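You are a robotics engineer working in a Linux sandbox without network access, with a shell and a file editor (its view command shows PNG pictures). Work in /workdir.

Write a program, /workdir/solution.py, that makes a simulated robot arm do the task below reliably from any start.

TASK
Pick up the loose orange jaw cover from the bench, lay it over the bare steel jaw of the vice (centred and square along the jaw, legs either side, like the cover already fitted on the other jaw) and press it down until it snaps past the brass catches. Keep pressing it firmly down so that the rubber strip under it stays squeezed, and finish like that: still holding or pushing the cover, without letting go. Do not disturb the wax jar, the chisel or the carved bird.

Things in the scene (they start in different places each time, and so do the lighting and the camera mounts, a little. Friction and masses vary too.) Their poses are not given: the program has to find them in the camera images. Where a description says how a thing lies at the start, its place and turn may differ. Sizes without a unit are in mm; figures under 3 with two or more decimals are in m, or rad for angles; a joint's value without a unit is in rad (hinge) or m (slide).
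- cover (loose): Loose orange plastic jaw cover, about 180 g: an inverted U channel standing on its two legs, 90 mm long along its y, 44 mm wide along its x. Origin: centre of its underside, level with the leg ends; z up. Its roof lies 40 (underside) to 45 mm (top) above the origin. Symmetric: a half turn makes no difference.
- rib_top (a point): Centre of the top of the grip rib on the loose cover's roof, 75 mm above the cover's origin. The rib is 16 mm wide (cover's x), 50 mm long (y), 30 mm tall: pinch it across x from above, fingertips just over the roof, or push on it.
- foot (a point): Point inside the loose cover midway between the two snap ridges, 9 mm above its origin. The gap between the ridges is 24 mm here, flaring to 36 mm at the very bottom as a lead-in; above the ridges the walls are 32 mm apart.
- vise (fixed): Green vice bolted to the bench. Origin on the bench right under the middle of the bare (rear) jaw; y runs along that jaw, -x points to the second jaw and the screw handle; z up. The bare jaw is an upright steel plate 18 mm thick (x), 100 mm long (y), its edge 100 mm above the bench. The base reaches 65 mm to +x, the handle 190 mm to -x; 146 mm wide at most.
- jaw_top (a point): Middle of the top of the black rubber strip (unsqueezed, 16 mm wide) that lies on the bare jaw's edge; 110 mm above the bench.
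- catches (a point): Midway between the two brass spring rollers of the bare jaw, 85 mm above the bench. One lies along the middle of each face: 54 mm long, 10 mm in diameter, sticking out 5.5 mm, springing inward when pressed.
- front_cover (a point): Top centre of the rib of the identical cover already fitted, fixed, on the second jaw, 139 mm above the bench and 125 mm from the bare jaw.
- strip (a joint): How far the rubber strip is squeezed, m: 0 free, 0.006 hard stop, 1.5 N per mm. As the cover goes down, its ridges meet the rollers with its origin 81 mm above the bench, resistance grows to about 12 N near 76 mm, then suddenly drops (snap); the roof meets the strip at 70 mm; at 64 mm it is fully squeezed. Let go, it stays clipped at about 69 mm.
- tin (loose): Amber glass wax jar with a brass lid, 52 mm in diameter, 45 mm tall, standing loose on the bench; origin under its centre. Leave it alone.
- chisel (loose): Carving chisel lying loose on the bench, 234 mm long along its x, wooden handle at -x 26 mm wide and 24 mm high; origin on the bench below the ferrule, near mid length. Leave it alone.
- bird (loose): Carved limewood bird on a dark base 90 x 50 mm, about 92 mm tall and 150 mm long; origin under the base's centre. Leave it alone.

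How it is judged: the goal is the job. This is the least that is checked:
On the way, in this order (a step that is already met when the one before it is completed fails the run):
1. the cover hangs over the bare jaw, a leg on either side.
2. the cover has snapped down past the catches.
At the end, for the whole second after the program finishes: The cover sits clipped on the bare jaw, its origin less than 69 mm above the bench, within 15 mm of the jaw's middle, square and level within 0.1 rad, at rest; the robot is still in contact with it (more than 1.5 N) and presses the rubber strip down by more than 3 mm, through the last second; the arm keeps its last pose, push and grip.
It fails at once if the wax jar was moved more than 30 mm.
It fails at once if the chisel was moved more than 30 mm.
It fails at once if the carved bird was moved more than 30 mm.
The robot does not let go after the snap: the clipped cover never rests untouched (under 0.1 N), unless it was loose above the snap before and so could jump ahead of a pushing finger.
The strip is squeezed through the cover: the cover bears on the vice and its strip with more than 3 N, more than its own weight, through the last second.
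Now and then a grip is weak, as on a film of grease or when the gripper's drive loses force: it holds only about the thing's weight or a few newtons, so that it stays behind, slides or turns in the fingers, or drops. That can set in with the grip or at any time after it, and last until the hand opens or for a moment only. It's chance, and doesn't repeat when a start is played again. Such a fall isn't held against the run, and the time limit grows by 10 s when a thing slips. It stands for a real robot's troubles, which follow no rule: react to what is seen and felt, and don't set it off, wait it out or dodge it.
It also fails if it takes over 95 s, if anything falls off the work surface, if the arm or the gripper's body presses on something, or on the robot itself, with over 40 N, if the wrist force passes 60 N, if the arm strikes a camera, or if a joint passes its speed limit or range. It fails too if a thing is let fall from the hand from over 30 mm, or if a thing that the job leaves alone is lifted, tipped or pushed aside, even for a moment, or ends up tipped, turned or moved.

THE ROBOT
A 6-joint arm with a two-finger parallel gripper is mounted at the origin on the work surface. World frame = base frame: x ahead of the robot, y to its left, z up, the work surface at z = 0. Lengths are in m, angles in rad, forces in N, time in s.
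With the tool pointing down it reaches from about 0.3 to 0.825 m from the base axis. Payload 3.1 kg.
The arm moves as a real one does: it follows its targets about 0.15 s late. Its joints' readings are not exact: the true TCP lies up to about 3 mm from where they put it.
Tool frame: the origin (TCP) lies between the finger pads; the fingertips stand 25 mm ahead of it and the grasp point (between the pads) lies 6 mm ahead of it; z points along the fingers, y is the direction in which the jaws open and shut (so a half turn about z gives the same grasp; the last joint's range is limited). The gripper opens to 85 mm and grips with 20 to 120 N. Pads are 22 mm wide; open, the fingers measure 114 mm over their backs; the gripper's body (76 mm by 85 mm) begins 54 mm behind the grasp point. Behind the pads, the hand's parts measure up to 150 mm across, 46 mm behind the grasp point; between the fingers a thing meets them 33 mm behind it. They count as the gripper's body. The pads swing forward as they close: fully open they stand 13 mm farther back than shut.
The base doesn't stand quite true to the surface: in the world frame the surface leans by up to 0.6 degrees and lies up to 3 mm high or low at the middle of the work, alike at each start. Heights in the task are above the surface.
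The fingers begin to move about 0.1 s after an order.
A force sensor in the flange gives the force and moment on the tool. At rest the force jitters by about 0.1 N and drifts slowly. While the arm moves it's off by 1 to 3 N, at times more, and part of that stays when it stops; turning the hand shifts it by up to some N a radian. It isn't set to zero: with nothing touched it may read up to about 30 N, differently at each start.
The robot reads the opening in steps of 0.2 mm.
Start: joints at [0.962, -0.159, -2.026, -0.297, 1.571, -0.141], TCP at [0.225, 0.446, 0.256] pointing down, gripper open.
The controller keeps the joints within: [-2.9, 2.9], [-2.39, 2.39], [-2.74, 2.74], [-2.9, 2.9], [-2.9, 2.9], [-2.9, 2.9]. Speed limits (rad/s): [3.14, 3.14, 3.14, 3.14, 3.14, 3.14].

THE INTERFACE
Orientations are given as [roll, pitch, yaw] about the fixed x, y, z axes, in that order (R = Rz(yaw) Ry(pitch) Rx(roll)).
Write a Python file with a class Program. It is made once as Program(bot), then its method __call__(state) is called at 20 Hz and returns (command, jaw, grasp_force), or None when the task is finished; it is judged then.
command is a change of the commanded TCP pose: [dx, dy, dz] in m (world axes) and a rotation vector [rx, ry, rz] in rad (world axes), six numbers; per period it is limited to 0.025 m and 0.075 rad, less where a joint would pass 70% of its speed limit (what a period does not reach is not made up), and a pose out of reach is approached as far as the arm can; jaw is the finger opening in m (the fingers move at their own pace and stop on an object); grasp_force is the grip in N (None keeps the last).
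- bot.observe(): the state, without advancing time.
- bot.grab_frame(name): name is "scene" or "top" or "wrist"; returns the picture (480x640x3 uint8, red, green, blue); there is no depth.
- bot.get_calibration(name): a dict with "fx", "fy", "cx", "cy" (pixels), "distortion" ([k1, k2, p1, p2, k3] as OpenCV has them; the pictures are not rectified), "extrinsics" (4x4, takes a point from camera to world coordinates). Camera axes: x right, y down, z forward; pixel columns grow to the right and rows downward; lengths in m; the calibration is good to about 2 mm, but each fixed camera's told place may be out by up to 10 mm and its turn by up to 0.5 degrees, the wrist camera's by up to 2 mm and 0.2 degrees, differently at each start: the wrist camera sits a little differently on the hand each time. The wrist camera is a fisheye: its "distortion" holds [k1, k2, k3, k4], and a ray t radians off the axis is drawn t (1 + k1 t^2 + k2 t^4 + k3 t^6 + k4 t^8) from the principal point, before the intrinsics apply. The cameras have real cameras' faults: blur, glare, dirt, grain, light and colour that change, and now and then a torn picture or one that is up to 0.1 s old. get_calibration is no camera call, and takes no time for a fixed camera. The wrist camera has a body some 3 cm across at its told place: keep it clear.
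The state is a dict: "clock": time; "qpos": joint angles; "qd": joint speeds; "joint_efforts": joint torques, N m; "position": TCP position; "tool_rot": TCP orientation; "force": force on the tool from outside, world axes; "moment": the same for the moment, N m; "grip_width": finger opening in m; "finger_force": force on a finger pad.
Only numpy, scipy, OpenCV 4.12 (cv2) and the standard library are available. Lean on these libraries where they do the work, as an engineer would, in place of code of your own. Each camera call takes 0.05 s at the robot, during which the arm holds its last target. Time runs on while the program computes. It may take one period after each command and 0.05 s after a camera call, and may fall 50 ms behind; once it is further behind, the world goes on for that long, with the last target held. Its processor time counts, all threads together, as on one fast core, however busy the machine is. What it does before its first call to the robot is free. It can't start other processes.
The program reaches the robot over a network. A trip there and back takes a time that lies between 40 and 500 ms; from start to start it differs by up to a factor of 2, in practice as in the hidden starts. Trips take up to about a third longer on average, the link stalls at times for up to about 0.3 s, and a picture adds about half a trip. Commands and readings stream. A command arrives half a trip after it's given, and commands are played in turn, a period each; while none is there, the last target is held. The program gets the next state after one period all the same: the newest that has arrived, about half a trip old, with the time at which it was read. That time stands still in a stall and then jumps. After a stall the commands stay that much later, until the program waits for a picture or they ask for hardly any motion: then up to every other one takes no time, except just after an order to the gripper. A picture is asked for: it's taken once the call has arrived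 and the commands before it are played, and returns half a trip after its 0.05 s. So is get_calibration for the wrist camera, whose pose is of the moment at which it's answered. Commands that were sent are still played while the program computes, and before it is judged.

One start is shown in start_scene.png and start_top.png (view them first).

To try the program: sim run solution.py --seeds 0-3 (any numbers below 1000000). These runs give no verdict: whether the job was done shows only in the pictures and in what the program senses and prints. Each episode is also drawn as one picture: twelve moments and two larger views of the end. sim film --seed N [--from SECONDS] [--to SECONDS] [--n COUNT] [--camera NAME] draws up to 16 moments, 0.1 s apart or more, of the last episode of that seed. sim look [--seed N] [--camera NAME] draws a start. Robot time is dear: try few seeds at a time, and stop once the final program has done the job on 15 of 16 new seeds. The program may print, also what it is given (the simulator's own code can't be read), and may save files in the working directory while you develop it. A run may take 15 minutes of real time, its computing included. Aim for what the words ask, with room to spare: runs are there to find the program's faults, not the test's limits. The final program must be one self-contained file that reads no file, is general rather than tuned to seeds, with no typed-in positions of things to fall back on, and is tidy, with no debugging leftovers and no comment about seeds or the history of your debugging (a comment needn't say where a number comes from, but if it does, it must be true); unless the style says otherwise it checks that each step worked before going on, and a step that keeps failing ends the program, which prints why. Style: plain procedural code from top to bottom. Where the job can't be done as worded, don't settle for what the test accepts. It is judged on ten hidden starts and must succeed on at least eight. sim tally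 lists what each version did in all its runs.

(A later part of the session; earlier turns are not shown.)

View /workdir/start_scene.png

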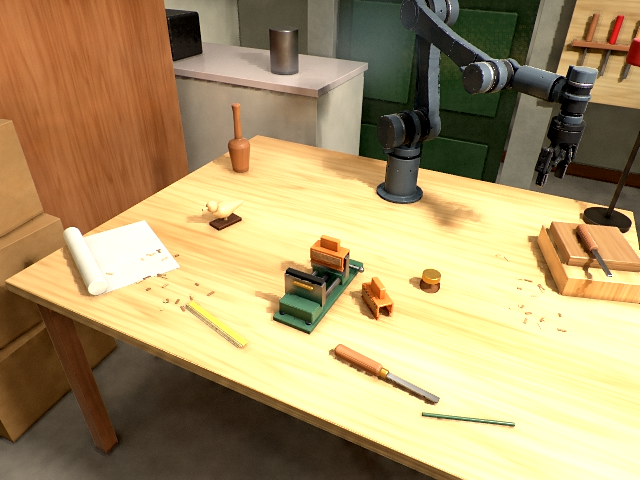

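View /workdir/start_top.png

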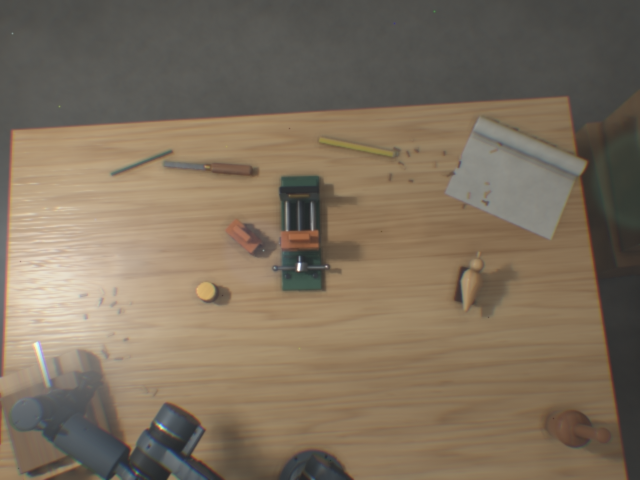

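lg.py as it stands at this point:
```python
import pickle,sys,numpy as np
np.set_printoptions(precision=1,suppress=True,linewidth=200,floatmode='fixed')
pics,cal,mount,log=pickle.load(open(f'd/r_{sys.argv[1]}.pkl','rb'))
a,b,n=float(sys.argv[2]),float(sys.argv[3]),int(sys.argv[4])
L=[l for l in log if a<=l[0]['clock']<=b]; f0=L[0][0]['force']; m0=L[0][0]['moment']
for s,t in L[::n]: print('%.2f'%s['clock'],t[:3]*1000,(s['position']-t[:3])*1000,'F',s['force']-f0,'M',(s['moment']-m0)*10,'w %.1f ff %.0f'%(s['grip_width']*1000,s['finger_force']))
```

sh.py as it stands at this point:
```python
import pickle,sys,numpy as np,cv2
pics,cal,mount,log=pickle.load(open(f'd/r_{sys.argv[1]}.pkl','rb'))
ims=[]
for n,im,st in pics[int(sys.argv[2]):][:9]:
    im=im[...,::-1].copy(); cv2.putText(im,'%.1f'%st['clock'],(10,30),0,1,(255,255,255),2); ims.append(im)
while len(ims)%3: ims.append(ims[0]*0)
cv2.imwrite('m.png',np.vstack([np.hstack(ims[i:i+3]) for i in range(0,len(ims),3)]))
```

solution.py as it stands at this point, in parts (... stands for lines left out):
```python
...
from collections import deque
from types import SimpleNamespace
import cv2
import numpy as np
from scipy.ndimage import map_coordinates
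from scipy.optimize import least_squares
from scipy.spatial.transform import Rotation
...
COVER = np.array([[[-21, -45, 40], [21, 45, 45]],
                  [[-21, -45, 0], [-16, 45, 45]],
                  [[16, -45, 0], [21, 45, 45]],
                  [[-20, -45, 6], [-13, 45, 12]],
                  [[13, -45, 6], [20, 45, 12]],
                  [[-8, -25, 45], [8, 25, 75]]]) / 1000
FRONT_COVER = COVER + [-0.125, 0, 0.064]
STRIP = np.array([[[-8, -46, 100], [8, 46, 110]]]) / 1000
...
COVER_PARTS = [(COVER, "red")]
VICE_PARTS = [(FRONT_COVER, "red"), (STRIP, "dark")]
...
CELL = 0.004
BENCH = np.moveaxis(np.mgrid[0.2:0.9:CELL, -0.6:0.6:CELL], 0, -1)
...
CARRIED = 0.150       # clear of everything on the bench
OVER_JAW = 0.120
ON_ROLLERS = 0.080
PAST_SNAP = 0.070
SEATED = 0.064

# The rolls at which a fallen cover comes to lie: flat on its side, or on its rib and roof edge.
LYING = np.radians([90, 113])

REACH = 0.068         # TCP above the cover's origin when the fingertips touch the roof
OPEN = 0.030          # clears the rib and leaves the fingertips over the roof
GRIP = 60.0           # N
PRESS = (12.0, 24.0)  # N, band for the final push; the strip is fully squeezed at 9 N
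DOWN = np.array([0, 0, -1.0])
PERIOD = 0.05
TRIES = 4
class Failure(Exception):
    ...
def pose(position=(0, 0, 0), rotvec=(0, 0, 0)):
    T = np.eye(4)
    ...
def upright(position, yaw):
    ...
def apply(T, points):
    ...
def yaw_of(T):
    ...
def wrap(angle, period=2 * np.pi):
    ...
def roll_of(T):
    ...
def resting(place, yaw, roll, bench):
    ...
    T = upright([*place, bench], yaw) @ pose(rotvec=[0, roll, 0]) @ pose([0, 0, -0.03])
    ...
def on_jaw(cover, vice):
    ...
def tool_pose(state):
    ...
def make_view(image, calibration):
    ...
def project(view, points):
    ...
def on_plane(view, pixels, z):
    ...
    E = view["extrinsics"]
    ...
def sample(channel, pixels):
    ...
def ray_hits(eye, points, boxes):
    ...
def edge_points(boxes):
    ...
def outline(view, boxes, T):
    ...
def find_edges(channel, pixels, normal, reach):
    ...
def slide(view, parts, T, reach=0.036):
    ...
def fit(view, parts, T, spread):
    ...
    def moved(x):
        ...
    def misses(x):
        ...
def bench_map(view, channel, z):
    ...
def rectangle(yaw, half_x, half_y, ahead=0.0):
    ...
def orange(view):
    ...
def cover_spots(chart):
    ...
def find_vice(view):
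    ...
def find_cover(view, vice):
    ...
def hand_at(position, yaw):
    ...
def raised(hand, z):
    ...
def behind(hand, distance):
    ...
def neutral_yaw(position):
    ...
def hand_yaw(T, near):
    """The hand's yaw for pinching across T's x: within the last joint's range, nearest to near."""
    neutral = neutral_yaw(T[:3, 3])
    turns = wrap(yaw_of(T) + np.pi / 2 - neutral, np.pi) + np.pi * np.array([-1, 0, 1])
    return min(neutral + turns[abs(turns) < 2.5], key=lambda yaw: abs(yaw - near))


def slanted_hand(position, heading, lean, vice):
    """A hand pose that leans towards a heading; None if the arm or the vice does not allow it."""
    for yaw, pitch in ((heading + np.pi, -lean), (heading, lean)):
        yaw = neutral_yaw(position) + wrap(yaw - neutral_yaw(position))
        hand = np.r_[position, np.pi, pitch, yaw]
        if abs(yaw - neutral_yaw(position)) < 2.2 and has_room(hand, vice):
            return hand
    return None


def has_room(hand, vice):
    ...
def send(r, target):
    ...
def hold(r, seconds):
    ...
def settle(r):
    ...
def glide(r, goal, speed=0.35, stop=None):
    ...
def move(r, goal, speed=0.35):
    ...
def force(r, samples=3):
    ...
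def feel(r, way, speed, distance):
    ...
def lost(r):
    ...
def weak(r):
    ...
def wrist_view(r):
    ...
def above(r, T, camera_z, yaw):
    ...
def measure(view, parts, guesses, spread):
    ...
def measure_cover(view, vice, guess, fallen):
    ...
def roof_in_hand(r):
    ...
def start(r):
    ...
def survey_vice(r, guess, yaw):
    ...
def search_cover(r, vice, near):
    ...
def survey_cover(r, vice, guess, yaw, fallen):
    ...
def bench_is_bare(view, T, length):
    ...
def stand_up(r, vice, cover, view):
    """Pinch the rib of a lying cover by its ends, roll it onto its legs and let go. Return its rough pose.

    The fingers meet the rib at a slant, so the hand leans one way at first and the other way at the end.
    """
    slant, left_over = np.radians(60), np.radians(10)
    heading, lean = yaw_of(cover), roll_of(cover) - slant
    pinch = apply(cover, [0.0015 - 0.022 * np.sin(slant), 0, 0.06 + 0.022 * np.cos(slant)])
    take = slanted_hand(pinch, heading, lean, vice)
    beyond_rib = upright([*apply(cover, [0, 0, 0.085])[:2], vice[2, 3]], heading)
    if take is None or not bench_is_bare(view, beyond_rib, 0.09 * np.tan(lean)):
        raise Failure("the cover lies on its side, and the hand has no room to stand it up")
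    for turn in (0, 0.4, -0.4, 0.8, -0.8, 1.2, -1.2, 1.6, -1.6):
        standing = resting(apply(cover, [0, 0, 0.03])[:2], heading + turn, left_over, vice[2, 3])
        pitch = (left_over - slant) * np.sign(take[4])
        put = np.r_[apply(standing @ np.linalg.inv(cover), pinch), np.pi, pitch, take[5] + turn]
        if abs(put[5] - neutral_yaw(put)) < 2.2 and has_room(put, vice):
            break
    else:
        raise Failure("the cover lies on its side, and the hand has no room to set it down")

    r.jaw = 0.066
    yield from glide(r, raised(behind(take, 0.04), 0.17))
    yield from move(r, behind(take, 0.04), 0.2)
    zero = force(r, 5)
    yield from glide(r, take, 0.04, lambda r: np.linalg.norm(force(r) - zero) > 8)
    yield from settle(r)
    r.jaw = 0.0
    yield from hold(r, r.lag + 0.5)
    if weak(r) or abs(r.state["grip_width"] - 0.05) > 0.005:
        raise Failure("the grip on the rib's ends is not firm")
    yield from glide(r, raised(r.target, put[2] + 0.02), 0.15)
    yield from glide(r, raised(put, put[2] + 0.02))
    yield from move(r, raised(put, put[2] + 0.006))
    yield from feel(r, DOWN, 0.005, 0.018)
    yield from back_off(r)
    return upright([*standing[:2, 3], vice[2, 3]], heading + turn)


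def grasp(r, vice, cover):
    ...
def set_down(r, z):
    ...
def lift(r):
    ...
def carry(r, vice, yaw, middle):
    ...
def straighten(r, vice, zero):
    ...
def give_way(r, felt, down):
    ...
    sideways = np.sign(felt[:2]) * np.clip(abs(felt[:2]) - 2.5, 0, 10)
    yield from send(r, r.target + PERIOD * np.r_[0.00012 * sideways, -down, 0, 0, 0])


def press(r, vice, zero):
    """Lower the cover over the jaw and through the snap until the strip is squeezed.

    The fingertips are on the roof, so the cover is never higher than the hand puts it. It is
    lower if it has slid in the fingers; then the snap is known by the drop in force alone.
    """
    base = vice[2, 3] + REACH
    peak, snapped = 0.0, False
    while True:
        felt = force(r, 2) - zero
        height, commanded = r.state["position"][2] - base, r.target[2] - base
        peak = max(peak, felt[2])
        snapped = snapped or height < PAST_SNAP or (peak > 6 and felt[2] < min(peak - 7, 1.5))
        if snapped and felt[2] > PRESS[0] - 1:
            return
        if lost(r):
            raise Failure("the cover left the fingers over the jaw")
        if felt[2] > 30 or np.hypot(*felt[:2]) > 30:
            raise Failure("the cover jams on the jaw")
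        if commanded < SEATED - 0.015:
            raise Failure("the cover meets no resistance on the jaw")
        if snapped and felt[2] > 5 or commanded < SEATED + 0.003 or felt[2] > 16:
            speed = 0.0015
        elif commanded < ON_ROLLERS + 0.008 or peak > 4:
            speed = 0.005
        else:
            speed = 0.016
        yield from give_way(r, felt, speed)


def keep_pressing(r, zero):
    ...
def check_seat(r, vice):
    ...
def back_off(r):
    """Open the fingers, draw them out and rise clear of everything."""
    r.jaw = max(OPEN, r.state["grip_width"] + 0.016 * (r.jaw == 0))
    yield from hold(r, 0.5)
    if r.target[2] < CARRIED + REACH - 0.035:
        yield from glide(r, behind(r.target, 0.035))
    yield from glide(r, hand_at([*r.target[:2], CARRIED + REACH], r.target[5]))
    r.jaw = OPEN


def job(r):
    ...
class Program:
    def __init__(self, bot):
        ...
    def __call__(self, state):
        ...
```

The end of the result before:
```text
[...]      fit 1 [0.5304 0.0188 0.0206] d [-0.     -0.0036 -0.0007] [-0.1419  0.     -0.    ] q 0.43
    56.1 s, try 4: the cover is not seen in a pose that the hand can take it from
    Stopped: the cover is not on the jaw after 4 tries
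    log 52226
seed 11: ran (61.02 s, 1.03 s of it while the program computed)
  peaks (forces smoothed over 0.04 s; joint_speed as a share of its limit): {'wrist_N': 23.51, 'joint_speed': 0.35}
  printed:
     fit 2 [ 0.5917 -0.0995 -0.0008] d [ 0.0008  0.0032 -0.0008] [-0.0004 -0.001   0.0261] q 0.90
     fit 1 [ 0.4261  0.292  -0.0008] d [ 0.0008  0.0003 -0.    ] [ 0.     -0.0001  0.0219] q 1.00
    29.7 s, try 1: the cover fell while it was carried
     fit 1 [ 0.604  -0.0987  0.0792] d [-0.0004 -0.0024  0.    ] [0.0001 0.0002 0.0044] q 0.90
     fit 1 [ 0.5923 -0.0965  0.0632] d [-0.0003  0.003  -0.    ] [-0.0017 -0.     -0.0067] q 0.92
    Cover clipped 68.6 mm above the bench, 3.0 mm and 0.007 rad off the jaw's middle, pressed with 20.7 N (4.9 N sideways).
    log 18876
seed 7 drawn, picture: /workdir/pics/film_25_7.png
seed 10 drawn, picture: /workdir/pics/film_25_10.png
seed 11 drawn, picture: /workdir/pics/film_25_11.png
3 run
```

```bash
cd /workdir; python3 lg.py 18876 41 60 8
```

View /workdir/pics/film_25_10.png

View /workdir/pics/film_25_11.png

```text
41.01 [ 614.5 -101.8  152.3] [ 0.7 -0.2  2.1] F [0.0 0.0 0.0] M [0.0 0.0 0.0] w 30.1 ff 0
41.42 [ 614.1 -101.7  151.2] [ 0.7 -0.2  2.0] F [-0.1 -0.6 -0.2] M [ 0.0 -0.2 -0.0] w 30.1 ff 0
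41.81 [ 613.7 -101.6  150.0] [ 0.8 -0.2  2.1] F [-0.1 -0.1 -0.2] M [-0.0 -0.1  0.1] w 30.1 ff 0
42.22 [ 613.3 -101.5  148.9] [ 0.7 -0.2  2.1] F [-0.1 -0.0  0.1] M [ 0.0 -0.3  0.0] w 30.1 ff 0
42.64 [ 612.9 -101.4  147.8] [ 0.8 -0.1  2.5] F [0.1 0.1 0.0] M [ 0.0 -0.1 -0.1] w 30.1 ff 0
43.03 [ 612.6 -101.2  146.6] [ 0.8 -0.1  2.6] F [-0.4 -0.4  0.2] M [ 0.0 -0.1  0.1] w 30.1 ff 0
43.44 [ 612.2 -101.1  145.5] [ 0.8 -0.1  2.6] F [-0.3 -0.7 -0.3] M [-0.0 -0.2  0.0] w 30.1 ff 0
43.76 [ 611.8 -101.0  144.4] [ 0.9 -0.1  2.8] F [-0.4 -0.8 -0.1] M [-0.0 -0.2 -0.0] w 30.1 ff 0
44.16 [ 611.4 -100.9  143.2] [ 1.1 -0.2  3.1] F [-0.2 -0.1  0.6] M [ 0.1 -0.1 -0.0] w 30.1 ff 0
44.63 [ 611.0 -100.8  142.1] [ 1.3 -0.3  3.3] F [ 2.3 -1.0  1.8] M [-1.1 -5.0 -0.1] w 30.1 ff 1
45.04 [ 612.7 -101.3  147.1] [-1.6  0.5 -3.6] F [ 1.8 -1.4  0.5] M [-0.9 -3.3 -0.0] w 30.1 ff 1
45.44 [ 612.7 -101.3  147.1] [-1.4  0.5 -4.0] F [ 1.3 -1.2  1.6] M [-0.5 -1.4  0.0] w 30.1 ff 2
45.83 [ 612.7 -101.3  147.1] [-2.3  0.7 -3.9] F [ -2.4  -0.3 -10.4] M [-1.0 -2.6  0.2] w 15.0 ff 60
46.22 [ 612.5 -101.3  147.1] [-0.9  0.4 -2.9] F [ -0.7  -0.7 -17.4] M [-2.6 -9.9  0.2] w 15.0 ff 59
46.60 [ 610.6 -101.1  147.1] [ 2.7 -0.3 -0.1] F [-4.5  1.2 -5.5] M [1.1 4.0 0.1] w 15.0 ff 60
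47.03 [ 607.3 -100.8  147.1] [ 6.3 -0.6  1.9] F [-7.4  0.9 -6.6] M [1.8 7.7 0.1] w 15.0 ff 60
47.33 [ 603.1 -100.5  147.1] [ 9.6 -0.7  2.6] F [-7.4  1.2 -4.6] M [ 2.1  8.7 -0.0] w 15.0 ff 60
47.83 [ 598.7 -100.1  147.1] [10.5  0.1  4.1] F [-8.1  1.5  0.0] M [ 4.7 17.8 -0.4] w 15.0 ff 61
48.20 [594.9 -99.8 147.1] [10.7  1.1  5.4] F [-10.8   2.1   4.5] M [ 7.6 28.4 -0.7] w 15.0 ff 62
48.62 [592.4 -99.6 147.1] [9.1 2.4 5.9] F [-12.7   2.7   7.3] M [ 7.7 32.8 -0.6] w 15.0 ff 62
49.03 [591.7 -99.5 147.1] [6.3 3.7 6.1] F [-14.2   3.1   7.2] M [ 7.8 34.8 -0.7] w 15.0 ff 62
49.42 [591.7 -99.5 147.1] [4.3 4.4 6.0] F [-14.8   3.4   7.1] M [ 8.0 35.6 -0.9] w 15.0 ff 62
49.82 [591.5 -99.5 146.3] [3.9 4.6 6.8] F [-16.0   3.6   7.4] M [ 7.9 35.8 -0.9] w 15.0 ff 62
50.19 [591.1 -99.5 144.3] [4.4 4.5 8.8] F [-15.5   3.3   7.4] M [ 8.0 35.9 -0.9] w 15.0 ff 62
50.63 [590.6 -99.4 142.3] [ 4.8  4.6 10.5] F [-15.2   3.4   7.4] M [ 7.6 35.1 -0.8] w 15.0 ff 63
50.98 [590.1 -99.4 140.3] [ 5.2  4.7 12.2] F [-15.6   3.0   7.5] M [ 7.8 35.6 -0.9] w 15.0 ff 63
51.43 [589.6 -99.4 138.3] [ 5.5  4.8 13.7] F [-15.4   3.1   8.6] M [ 7.7 35.2 -0.9] w 15.0 ff 63
51.84 [589.1 -99.3 136.3] [ 5.8  4.9 15.2] F [-16.0   3.4   8.2] M [ 7.5 35.6 -0.9] w 15.0 ff 63
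52.24 [588.7 -99.3 134.3] [ 5.6  5.7 14.1] F [-8.6  2.4  1.9] M [ 5.6 21.4 -1.2] w 15.0 ff 61
52.63 [588.5 -99.3 133.5] [4.3 5.8 9.3] F [-5.0  1.3 -4.5] M [ 3.3  9.4 -0.4] w 15.0 ff 61
53.04 [588.5 -99.3 132.9] [2.4 1.1 4.5] F [1.2 3.2 5.6] M [ 6.8 -3.8  0.1] w 15.0 ff 62
53.42 [588.5 -99.2 132.3] [2.1 0.9 4.0] F [1.3 4.0 7.3] M [ 8.2 -3.9  0.2] w 15.0 ff 62
53.84 [588.5 -99.2 131.7] [2.1 0.8 4.3] F [-1.7  4.6 10.3] M [9.5 2.3 0.2] w 15.0 ff 62
54.23 [588.5 -99.1 131.3] [2.2 0.7 4.6] F [-4.9  5.3 13.2] M [11.1  8.9  0.2] w 15.0 ff 63
54.52 [588.4 -99.0 131.3] [2.4 0.6 4.6] F [-8.8  6.4 17.5] M [12.9 16.7  0.1] w 15.0 ff 63
55.03 [588.0 -98.8 131.3] [2.7 0.4 4.6] F [-11.1   6.8  19.2] M [13.8 20.9  0.2] w 15.0 ff 64
55.43 [587.6 -98.6 131.4] [3.1 0.2 4.4] F [-10.5   6.6  20.0] M [13.4 19.9  0.2] w 15.0 ff 64
55.77 [587.3 -98.4 131.5] [ 3.4 -0.0  4.3] F [-9.1  6.2 20.9] M [13.2 18.0  0.3] w 15.0 ff 64
56.22 [587.0 -98.2 131.7] [ 3.6 -0.2  4.1] F [-8.0  5.7 21.7] M [12.6 15.3  0.1] w 15.0 ff 64
56.58 [586.8 -98.0 132.0] [ 3.8 -0.3  3.8] F [-6.9  5.3 22.2] M [12.0 13.2  0.2] w 15.0 ff 64
57.00 [586.7 -97.9 132.1] [ 3.9 -0.4  3.6] F [-5.4  5.6 22.8] M [11.4 10.4  0.2] w 15.0 ff 64
57.38 [586.7 -97.9 132.1] [ 3.9 -0.4  3.6] F [-4.7  5.2 23.5] M [11.0  8.4  0.0] w 15.0 ff 64
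57.81 [586.7 -97.9 132.1] [ 3.8 -0.4  3.7] F [-2.1  4.6 20.7] M [9.6 3.0 0.1] w 15.0 ff 64
58.23 [586.7 -97.9 132.1] [ 3.8 -0.4  3.7] F [-2.2  4.7 20.5] M [9.7 2.9 0.3] w 15.0 ff 64
```

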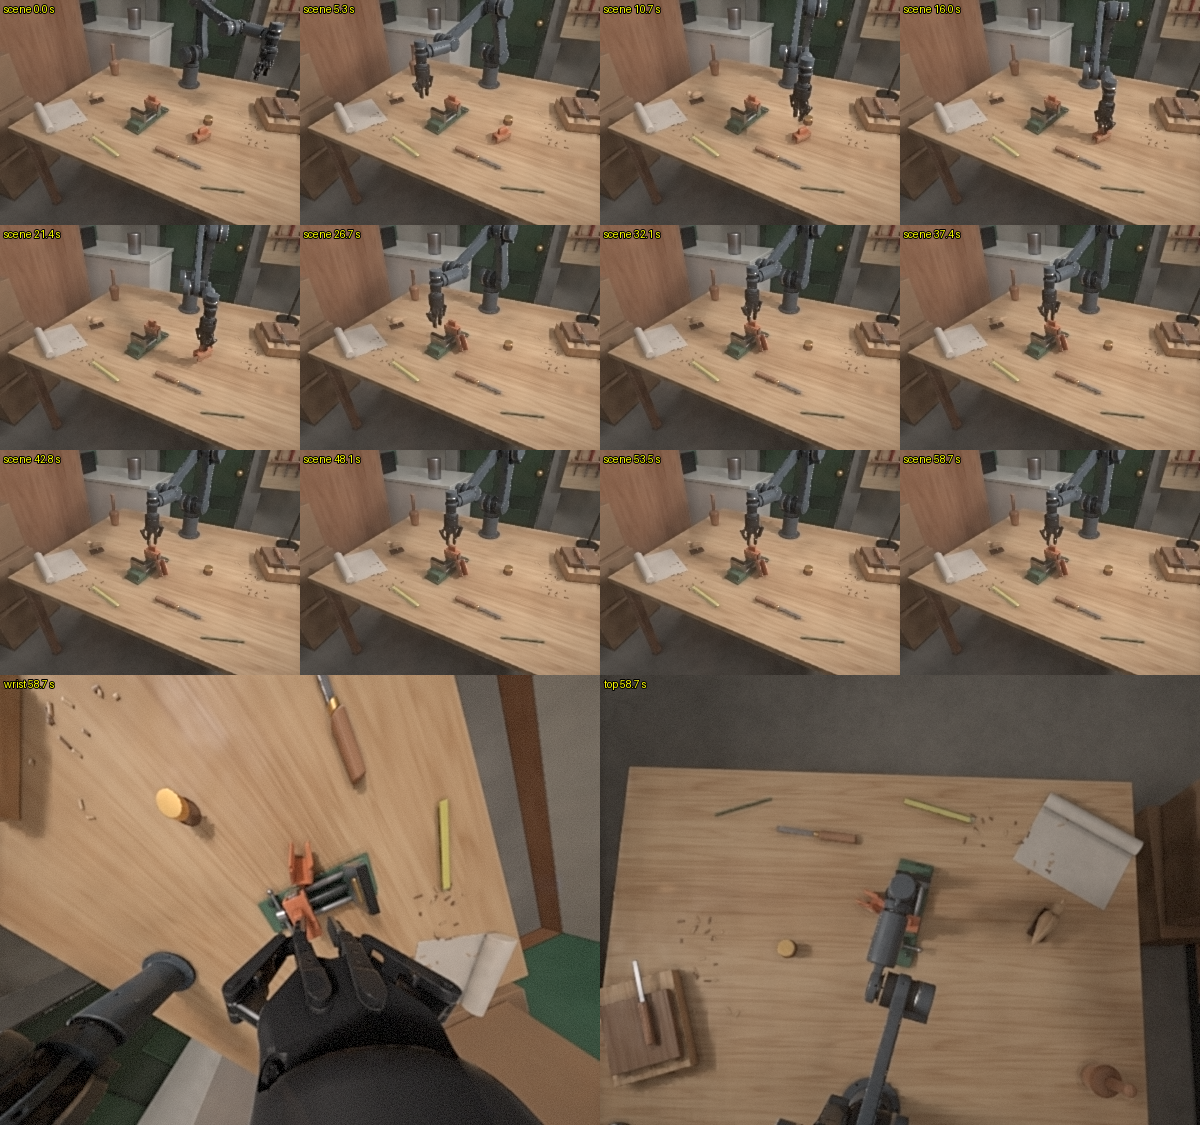

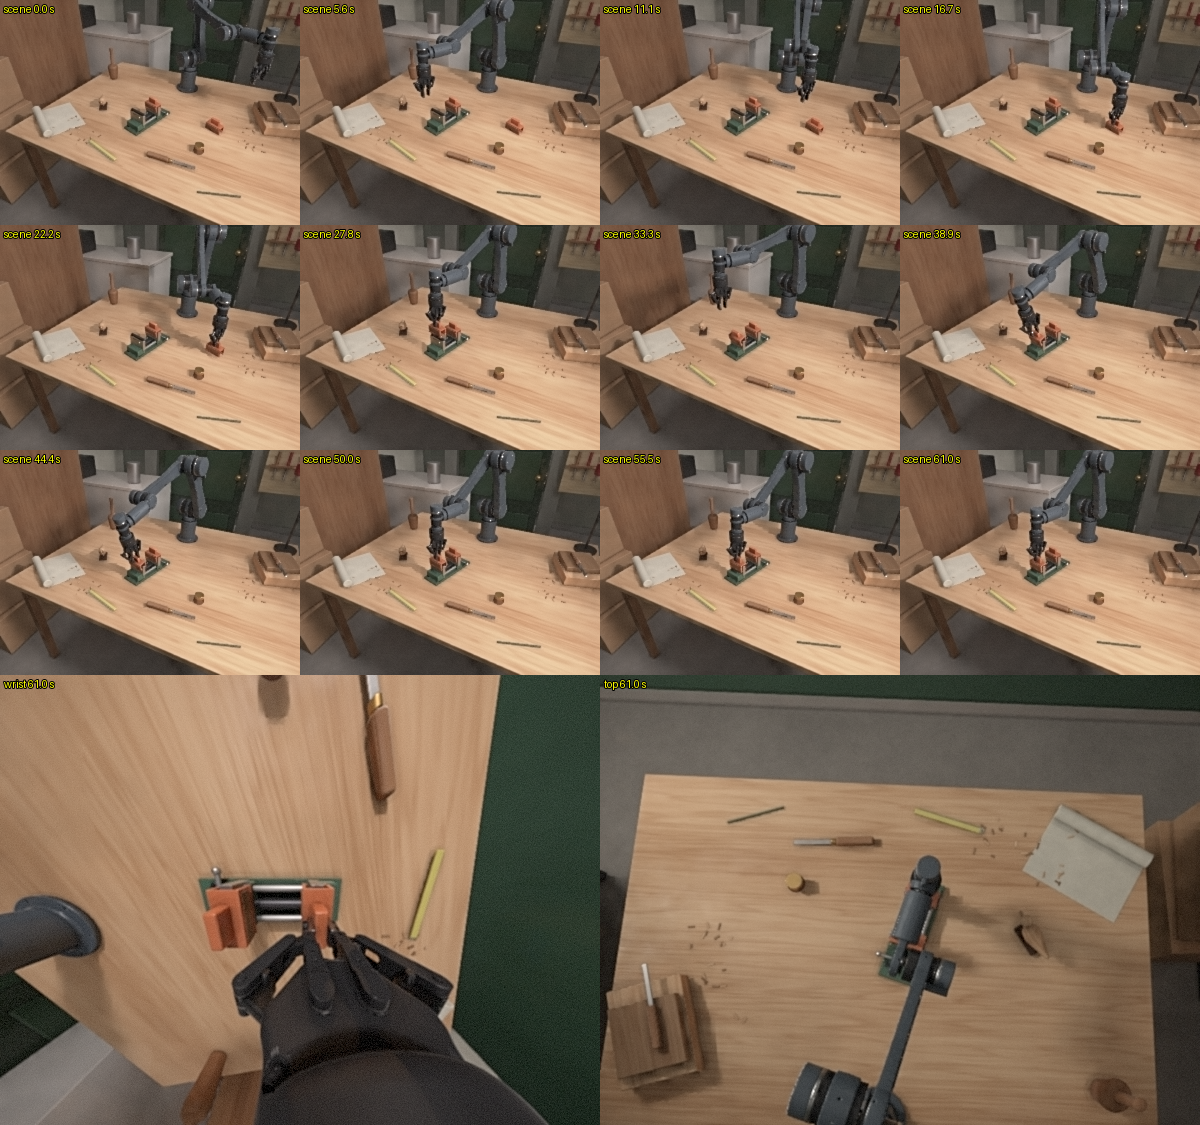

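```bash
cd /workdir; python3 - <<'E'
s=open('solution.py').read()
def rep(a,b):
    global s
    assert a in s,a
    s=s.replace(a,b)
rep('''        if snapped and felt[2] > PRESS[0] - 1:
''','''        snapped = snapped or (felt[2] > 28 and height < 0.095)
        if snapped and felt[2] > PRESS[0] - 1:
''')
rep('''    The fingertips are on the roof, so the cover is never higher than the hand puts it. It is
    lower if it has slid in the fingers; then the snap is known by the drop in force alone.''','''    The cover is never higher than the hand puts it, as the fingertips would meet its roof. If it
    has slid lower, the snap is known by the drop in force, or by a push that no catch withstands.''')
open('solution.py','w').write(s)
E
cat > drop.py <<'E'
_carry=carry
def carry(r,vice,yaw,middle):
    if hasattr(r,'done'): return (yield from _carry(r,vice,yaw,middle))
    r.done=1; t=r.target.copy(); t[2]=0.085; t[3]+=PH[int(abs(r.f0)*1e4)%100000]
    yield from move(r,t); r.jaw=.06; yield from hold(r,.6); yield from glide(r,behind(r.target,.07)); r.jaw=0.; yield from hold(r,1)
    raise Failure('toppled')
_job=job
def job(r):
    r.f0=r.state['force'][0]; yield from _job(r)
_su=stand_up
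def stand_up(r,vice,cover,view):
    print('stand',r.state['clock'],roll_of(cover),yaw_of(cover)); o=yield from _su(r,vice,cover,view); print('stood',r.state['clock']); return o
PH={42699:.9,78579:-.9,65077:.9,40531:-.9}
E
cat solution.py wrap.py drop.py > dev.py; sim run dev.py --seeds 9,12,13 | grep -v "^     fit.*q 0.[0-6]"
```

```text
seed 9: ran (46.41 s, 2.08 s of it while the program computed)
  peaks (forces smoothed over 0.04 s; joint_speed as a share of its limit): {'wrist_N': 11.62, 'joint_speed': 0.69}
  printed:
     fit 2 [ 0.5527 -0.1576 -0.0004] d [-0.0003 -0.     -0.0004] [-0.0006  0.0002 -0.0123] q 0.93
     fit 1 [ 0.5001  0.3066 -0.0004] d [-0.     -0.0006 -0.    ] [-0.0001  0.0001  0.0345] q 0.99
    24.8 s, try 1: toppled
     fit 1 [0.5757 0.2934 0.0365] d [ 0.0007  0.0014 -0.0015] [0.0857 0.0006 0.0367] q 0.91
    stand 31.5667 1.9728860269554105 -0.09322892817426065
    31.6 s, try 2: the cover lies on its side, and the hand has no room to stand it up
     fit 1 [0.5755 0.2937 0.0365] d [ 0.0003  0.0017 -0.0008] [0.0905 0.0006 0.0386] q 0.94
    stand 37.8667 1.972790097023759 -0.09838003462978263
    37.9 s, try 3: the cover lies on its side, and the hand has no room to stand it up
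     fit 1 [0.5758 0.2934 0.0365] d [ 0.0002  0.0014 -0.0005] [0.0934 0.0006 0.0398] q 0.92
    stand 44.15 1.9728306156671636 -0.1015271486823232
    44.1 s, try 4: the cover lies on its side, and the hand has no room to stand it up
    Stopped: the cover is not on the jaw after 4 tries
    log 78579
seed 12: stopped at 32.26 s: the arm or the gripper's body pressed on something with over 40 N (arm upper on table_c0) (32.26 s, 0.66 s of it while the program computed)
  peaks (forces smoothed over 0.04 s; joint_speed as a share of its limit): {'wrist_N': 12.76, 'joint_speed': 0.7}
  printed:
     fit 2 [ 0.6676 -0.1057 -0.0007] d [ 0.0008  0.0028 -0.0007] [-0.0002  0.0002  0.0147] q 0.98
     fit 1 [ 0.5574  0.3595 -0.0007] d [0.0006 0.0015 0.    ] [-0.     -0.     -0.0201] q 0.94
    28.8 s, try 1: toppled
seed 13: ran (65.78 s, 1.33 s of it while the program computed)
  peaks (forces smoothed over 0.04 s; joint_speed as a share of its limit): {'wrist_N': 19.31, 'joint_speed': 0.48}
  printed:
     fit 2 [ 0.5596 -0.1145 -0.0009] d [ 0.0011  0.0001 -0.0009] [-0.0003 -0.      0.0078] q 0.93
     fit 1 [ 0.5159  0.3226 -0.0009] d [-0.0005 -0.001   0.    ] [-0.      0.     -0.0642] q 0.99
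    27.3 s, try 1: toppled
     fit 1 [ 0.5362  0.3003 -0.0009] d [-0.     -0.0004  0.    ] [ 0.      0.     -0.0634] q 1.00
     fit 1 [ 0.5605 -0.1139  0.0633] d [0.0008 0.0007 0.0002] [-0.0015  0.0007 -0.0278] q 0.91
    Cover clipped 66.2 mm above the bench, 0.7 mm and 0.028 rad off the jaw's middle, pressed with 20.9 N (5.9 N sideways).
    log 40531
seed 9 drawn, picture: /workdir/pics/film_28_9.png
seed 12 drawn, picture: /workdir/pics/film_28_12.png
seed 13 drawn, picture: /workdir/pics/film_28_13.png
3 run
```

View /workdir/pics/film_28_12.png

```bash
cd /workdir; cat > fk.py <<'E'
import pickle,glob,numpy as np
from scipy.spatial.transform import Rotation as Ro
from scipy.optimize import least_squares
np.set_printoptions(precision=4,suppress=True,linewidth=200)
S=[l[0] for f in glob.glob('d/r_*') for l in pickle.load(open(f,'rb'))[3][::10]]
q=np.array([s['qpos'] for s in S]);P=np.array([s['position'] for s in S]);R=Ro.from_euler('xyz',[s['tool_rot'] for s in S])
z=R.apply([0,0,1]); n=len(q)
Rb=Ro.from_euler('z',q[:,:1])
a2=q[:,1];a3=a2-q[:,2]
for s4 in (1,-1):
  a4=a3+s4*q[:,3]
  def u(a): return Rb.apply(np.c_[np.sin(a),0*a,np.cos(a)])
  A=np.stack([np.tile([0,0,1.],(n,1)),Rb.apply([0,1,0]),u(a2),u(a2+np.pi/2),u(a3),u(a3+np.pi/2),u(a4),u(a4+np.pi/2),z],2).reshape(-1,9)
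  x,res,*_=np.linalg.lstsq(A,P.ravel(),rcond=None);print(s4,x,np.abs(A@x-P.ravel()).max())
print(q.min(0),q.max(0))
for l in pickle.load(open('d/r_78579.pkl','rb'))[3][340:470:8]: print(round(l[0]['clock'],1),l[1],l[0]['position'],l[0]['qpos'])
E
python3 fk.py; python3 sh.py 78579 5
```

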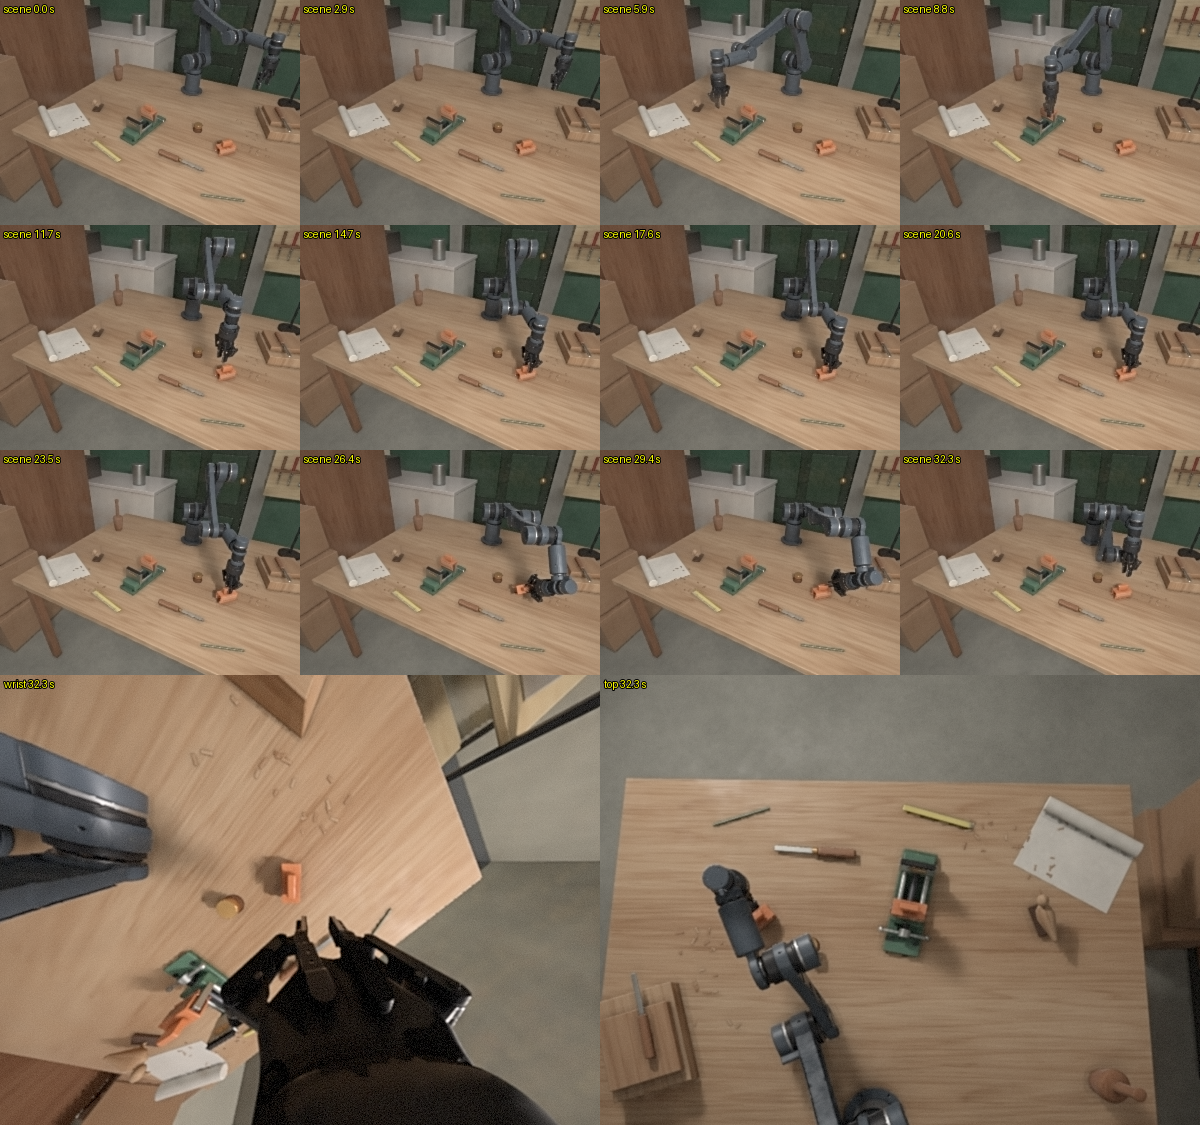

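```text
1 [ 0.2342  0.0703  0.338  -0.      0.3564  0.      0.2076  0.      0.2075] 2.3037127760972e-15
-1 [ 0.2404  0.0705  0.3503  0.0214  0.5695 -0.225   0.0125  0.1463  0.2249] 0.1912844524557251
[-0.4763 -0.5396 -2.4993 -2.1429  0.6911 -2.2614] [ 1.2662  0.8848 -1.291   0.1497  1.5905  2.2046]
20.2 [0.5001 0.3066 0.2155 3.1248 0.     1.4744] [0.5008 0.307  0.1771] [ 0.43    0.2032 -1.9005 -0.5347  1.5709 -1.0448]
20.6 [0.5001 0.3066 0.165  2.7831 0.     1.4744] [0.5007 0.307  0.2168] [ 0.4299  0.1459 -1.8449 -0.4244  1.5709 -1.0448]
21.0 [0.5001 0.3066 0.0999 2.3424 0.     1.4744] [0.5082 0.304  0.1886] [ 0.4659  0.1913 -2.0521 -0.8928  1.4404 -1.0175]
21.4 [0.5001 0.3066 0.085  2.2415 0.     1.4744] [0.5094 0.3075 0.1378] [ 0.5395  0.502  -2.1858 -1.6167  1.2363 -1.0151]
21.8 [0.5001 0.3066 0.085  2.2415 0.     1.4744] [0.5052 0.3054 0.0968] [ 0.5889  0.8577 -2.123  -2.1089  1.0847 -1.0609]
22.2 [0.5001 0.3066 0.085  2.2415 0.     1.4744] [0.5021 0.3073 0.0939] [ 0.5983  0.883  -2.1164 -2.1412  1.0726 -1.065 ]
22.6 [0.5001 0.3066 0.085  2.2415 0.     1.4744] [0.5015 0.3078 0.0933] [ 0.5997  0.8847 -2.1164 -2.1423  1.0719 -1.065 ]
23.0 [0.5001 0.3066 0.085  2.2415 0.     1.4744] [0.5016 0.3077 0.0935] [ 0.5997  0.8846 -2.1163 -2.1428  1.0714 -1.065 ]
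23.4 [0.4667 0.3098 0.1116 2.2415 0.     1.4744] [0.5016 0.3077 0.0936] [ 0.5998  0.8846 -2.1163 -2.1429  1.0714 -1.065 ]
23.8 [0.4455 0.3119 0.1285 2.2415 0.     1.4744] [0.4818 0.3084 0.1084] [ 0.626   0.8185 -2.1842 -2.1327  1.0529 -1.0423]
24.2 [0.4455 0.3119 0.1285 2.2415 0.     1.4744] [0.4467 0.3159 0.1351] [ 0.685   0.6937 -2.2874 -2.0894  1.0217 -0.9972]
24.6 [0.4455 0.3119 0.1285 2.2415 0.     1.4744] [0.4466 0.313  0.1364] [ 0.6818  0.6837 -2.2948 -2.0826  1.0195 -0.9926]
25.0 [0.4455 0.3119 0.1285 2.2415 0.     1.4744] [0.4466 0.313  0.1365] [ 0.6818  0.6832 -2.2949 -2.0821  1.0195 -0.9924]
25.4 [0.4361 0.3128 0.136  2.2415 0.     1.4744] [0.4466 0.313  0.1365] [ 0.6818  0.6832 -2.2949 -2.0821  1.0195 -0.9924]
25.8 [0.4182 0.3145 0.1515 2.2582 0.     1.4744] [0.4453 0.3113 0.1382] [ 0.6818  0.6733 -2.3026 -2.0769  1.0169 -0.9884]
26.2 [0.4182 0.3145 0.1772 2.6    0.     1.4744] [0.4202 0.3168 0.1572] [ 0.7275  0.5721 -2.3693 -2.0236  0.994  -0.952 ]
26.6 [0.4182 0.3145 0.2104 3.0407 0.     1.4744] [0.4178 0.3189 0.1687] [ 0.697   0.3421 -2.3982 -1.6949  1.101  -0.9172]
```

```bash
cd /workdir; python3 - <<'E'
s=open('solution.py').read()
def rep(a,b):
    global s
    assert a in s,a
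    s=s.replace(a,b)
def cut(a,b,new):
    global s
    i=s.index(a); j=s.index(b,i); s=s[:i]+new+s[j:]
cut("def slanted_hand","def send",'''def reaches(hand):
    """Whether the arm takes a pose with its elbow bent, its wrist off the bench and its last joint in range."""
    across, _, fingers = Rotation.from_euler("xyz", hand[3:]).as_matrix().T
    wrist = hand[:3] - TOOL_LENGTH * fingers
    bearing = np.arctan2(wrist[1], wrist[0]) - np.arcsin(ARM_OFFSET / np.hypot(*wrist[:2]))
    sideways = np.array([-np.sin(bearing), np.cos(bearing), 0])
    link = np.cross(fingers, sideways)
    link /= np.linalg.norm(link)
    joint = wrist - WRIST_LINK * link - ARM_OFFSET * sideways
    return (joint[2] > 0.11 and 0.25 < np.linalg.norm(joint - [0, 0, SHOULDER]) < ARM_LENGTH - 0.03
            and across @ link > np.cos(2.6) and abs(hand[5] - neutral_yaw(hand)) < 2.5)


def has_room(hand, vice):
    """Whether a slanted hand pose and the way to it are in reach, and the hand is clear of the vice."""
    back, radius = np.array([[0, 0.05, 0.1, 0.15, 0.2, 0.25], [0.05, 0.075, 0.09, 0.09, 0.07, 0.07]])
    axis = apply(np.linalg.inv(vice), [behind(hand, distance)[:3] for distance in back])
    gap = np.linalg.norm(axis - np.clip(axis, [-0.19, -0.055, 0], [0.065, 0.055, 0.125]), axis=1)
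    return (gap > radius).all() and reaches(hand) and reaches(raised(behind(hand, 0.04), 0.17))


def slanted_hand(position, heading, lean, vice):
    """A hand pose that leans towards a heading, camera side up if it can; None if there is no room."""
    neutral = neutral_yaw(position)
    for yaw, pitch in ((heading + np.pi, -lean), (heading, lean)):
        hand = np.r_[position, np.pi, pitch, neutral + wrap(yaw - neutral)]
        if has_room(hand, vice):
            return hand
    return None


''')
rep("if abs(put[5] - neutral_yaw(put)) < 2.2 and has_room(put, vice):","if has_room(put, vice):")
rep("REACH = 0.068","""# The arm's build, fitted to its joint and TCP readings.
SHOULDER, ARM_OFFSET, ARM_LENGTH, WRIST_LINK, TOOL_LENGTH = 0.234, 0.070, 0.694, 0.208, 0.208

REACH = 0.068""")
rep("    yield from glide(r, raised(behind(take, 0.04), 0.17))","    yield from glide(r, raised(behind(take, 0.04), 0.17), 0.2)")
rep("    yield from glide(r, raised(put, put[2] + 0.02))","    yield from glide(r, raised(put, put[2] + 0.02), 0.2)")
rep("    yield from glide(r, hand_at([*r.target[:2], CARRIED + REACH], r.target[5]))","    yield from glide(r, hand_at([*r.target[:2], CARRIED + REACH], r.target[5]), 0.22)")
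open('solution.py','w').write(s)
E
python3 - <<'E'
import sys; sys.path.insert(0,'/workdir')
from solution import *
for r_ in (.45,.55,.65):
  for lean,z in ((.52,.04),(.92,.025),(-.87,.08)):
    print(r_,lean,''.join('#' if slanted_hand(np.array([r_,0,z]),h,lean,pose([0,5,0])) is not None else '.' for h in np.radians(np.arange(0,360,10))))
print(reaches(hand_at([.7,0,.2],1.5)),reaches(hand_at([.85,0,.2],1.5)))
E
sed -i 's/r.done=1; t=r.target.copy(); t\[2\]=0.085;/r.done=1; t=r.target.copy(); t[5]=neutral_yaw(t)+.3; yield from glide(r,t.copy()); t[2]=0.075;/; s/PH={.*/PH={42699:1.05,78579:-1.05,65077:1.05,40531:1.05}/; s/r.jaw=.06;/r.jaw=.04;/' drop.py; cat solution.py wrap.py drop.py > dev.py; sim run dev.py --seeds 9,13 | grep -v "^     fit.*q 0.[0-6]"
```

```text
0.45 0.52 #########..................#########
0.45 0.92 ##########................##########
0.45 -0.87 ........####################........
0.55 0.52 ################.....###############
0.55 0.92 ###########.............############
0.55 -0.87 ......#########################.....
0.65 0.52 ####################################
0.65 0.92 ......#####..............######.....
0.65 -0.87 .....########..........########.....
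True True
seed 9: ran (59.7 s, 1.56 s of it while the program computed)
  peaks (forces smoothed over 0.04 s; joint_speed as a share of its limit): {'wrist_N': 15.89, 'joint_speed': 0.41}
  printed:
     fit 2 [ 0.5527 -0.1576 -0.0004] d [-0.0003 -0.     -0.0004] [-0.0006  0.0002 -0.0121] q 0.93
     fit 1 [ 0.5001  0.3068 -0.0004] d [-0.     -0.0008 -0.    ] [-0.0001  0.0001  0.0364] q 0.98
    25.9 s, try 1: toppled
     fit 1 [ 0.5319  0.2742 -0.0004] d [ 0.001  -0.0006 -0.    ] [0.0001 0.     0.079 ] q 0.96
     fit 1 [ 0.5533 -0.1572  0.0638] d [0.0007 0.0003 0.0002] [-0.0017  0.0007 -0.0166] q 0.96
    Cover clipped 69.4 mm above the bench, 0.3 mm and 0.017 rad off the jaw's middle, pressed with 17.0 N (5.5 N sideways).
    log 78579
seed 13: ran (66.93 s, 1.16 s of it while the program computed)
  peaks (forces smoothed over 0.04 s; joint_speed as a share of its limit): {'wrist_N': 27.89, 'joint_speed': 0.36}
  printed:
     fit 2 [ 0.5596 -0.1145 -0.0009] d [ 0.0011  0.0001 -0.0009] [-0.0003 -0.      0.0075] q 0.93
     fit 1 [ 0.5159  0.3227 -0.0009] d [-0.0004 -0.0011  0.    ] [-0.      0.     -0.0646] q 0.99
    27.8 s, try 1: toppled
     fit 1 [ 0.4885  0.3575 -0.0009] d [ 0.0007  0.0001 -0.    ] [0.     0.     0.0582] q 0.96
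     fit 1 [ 0.5598 -0.1131  0.0632] d [0.     0.0014 0.0002] [-0.0017  0.0007 -0.021 ] q 0.95
    Cover clipped 69.4 mm above the bench, 1.4 mm and 0.021 rad off the jaw's middle, pressed with 12.7 N (4.1 N sideways).
    log 40531
seed 9 drawn, picture: /workdir/pics/film_30_9.png
seed 13 drawn, picture: /workdir/pics/film_30_13.png
2 run
```

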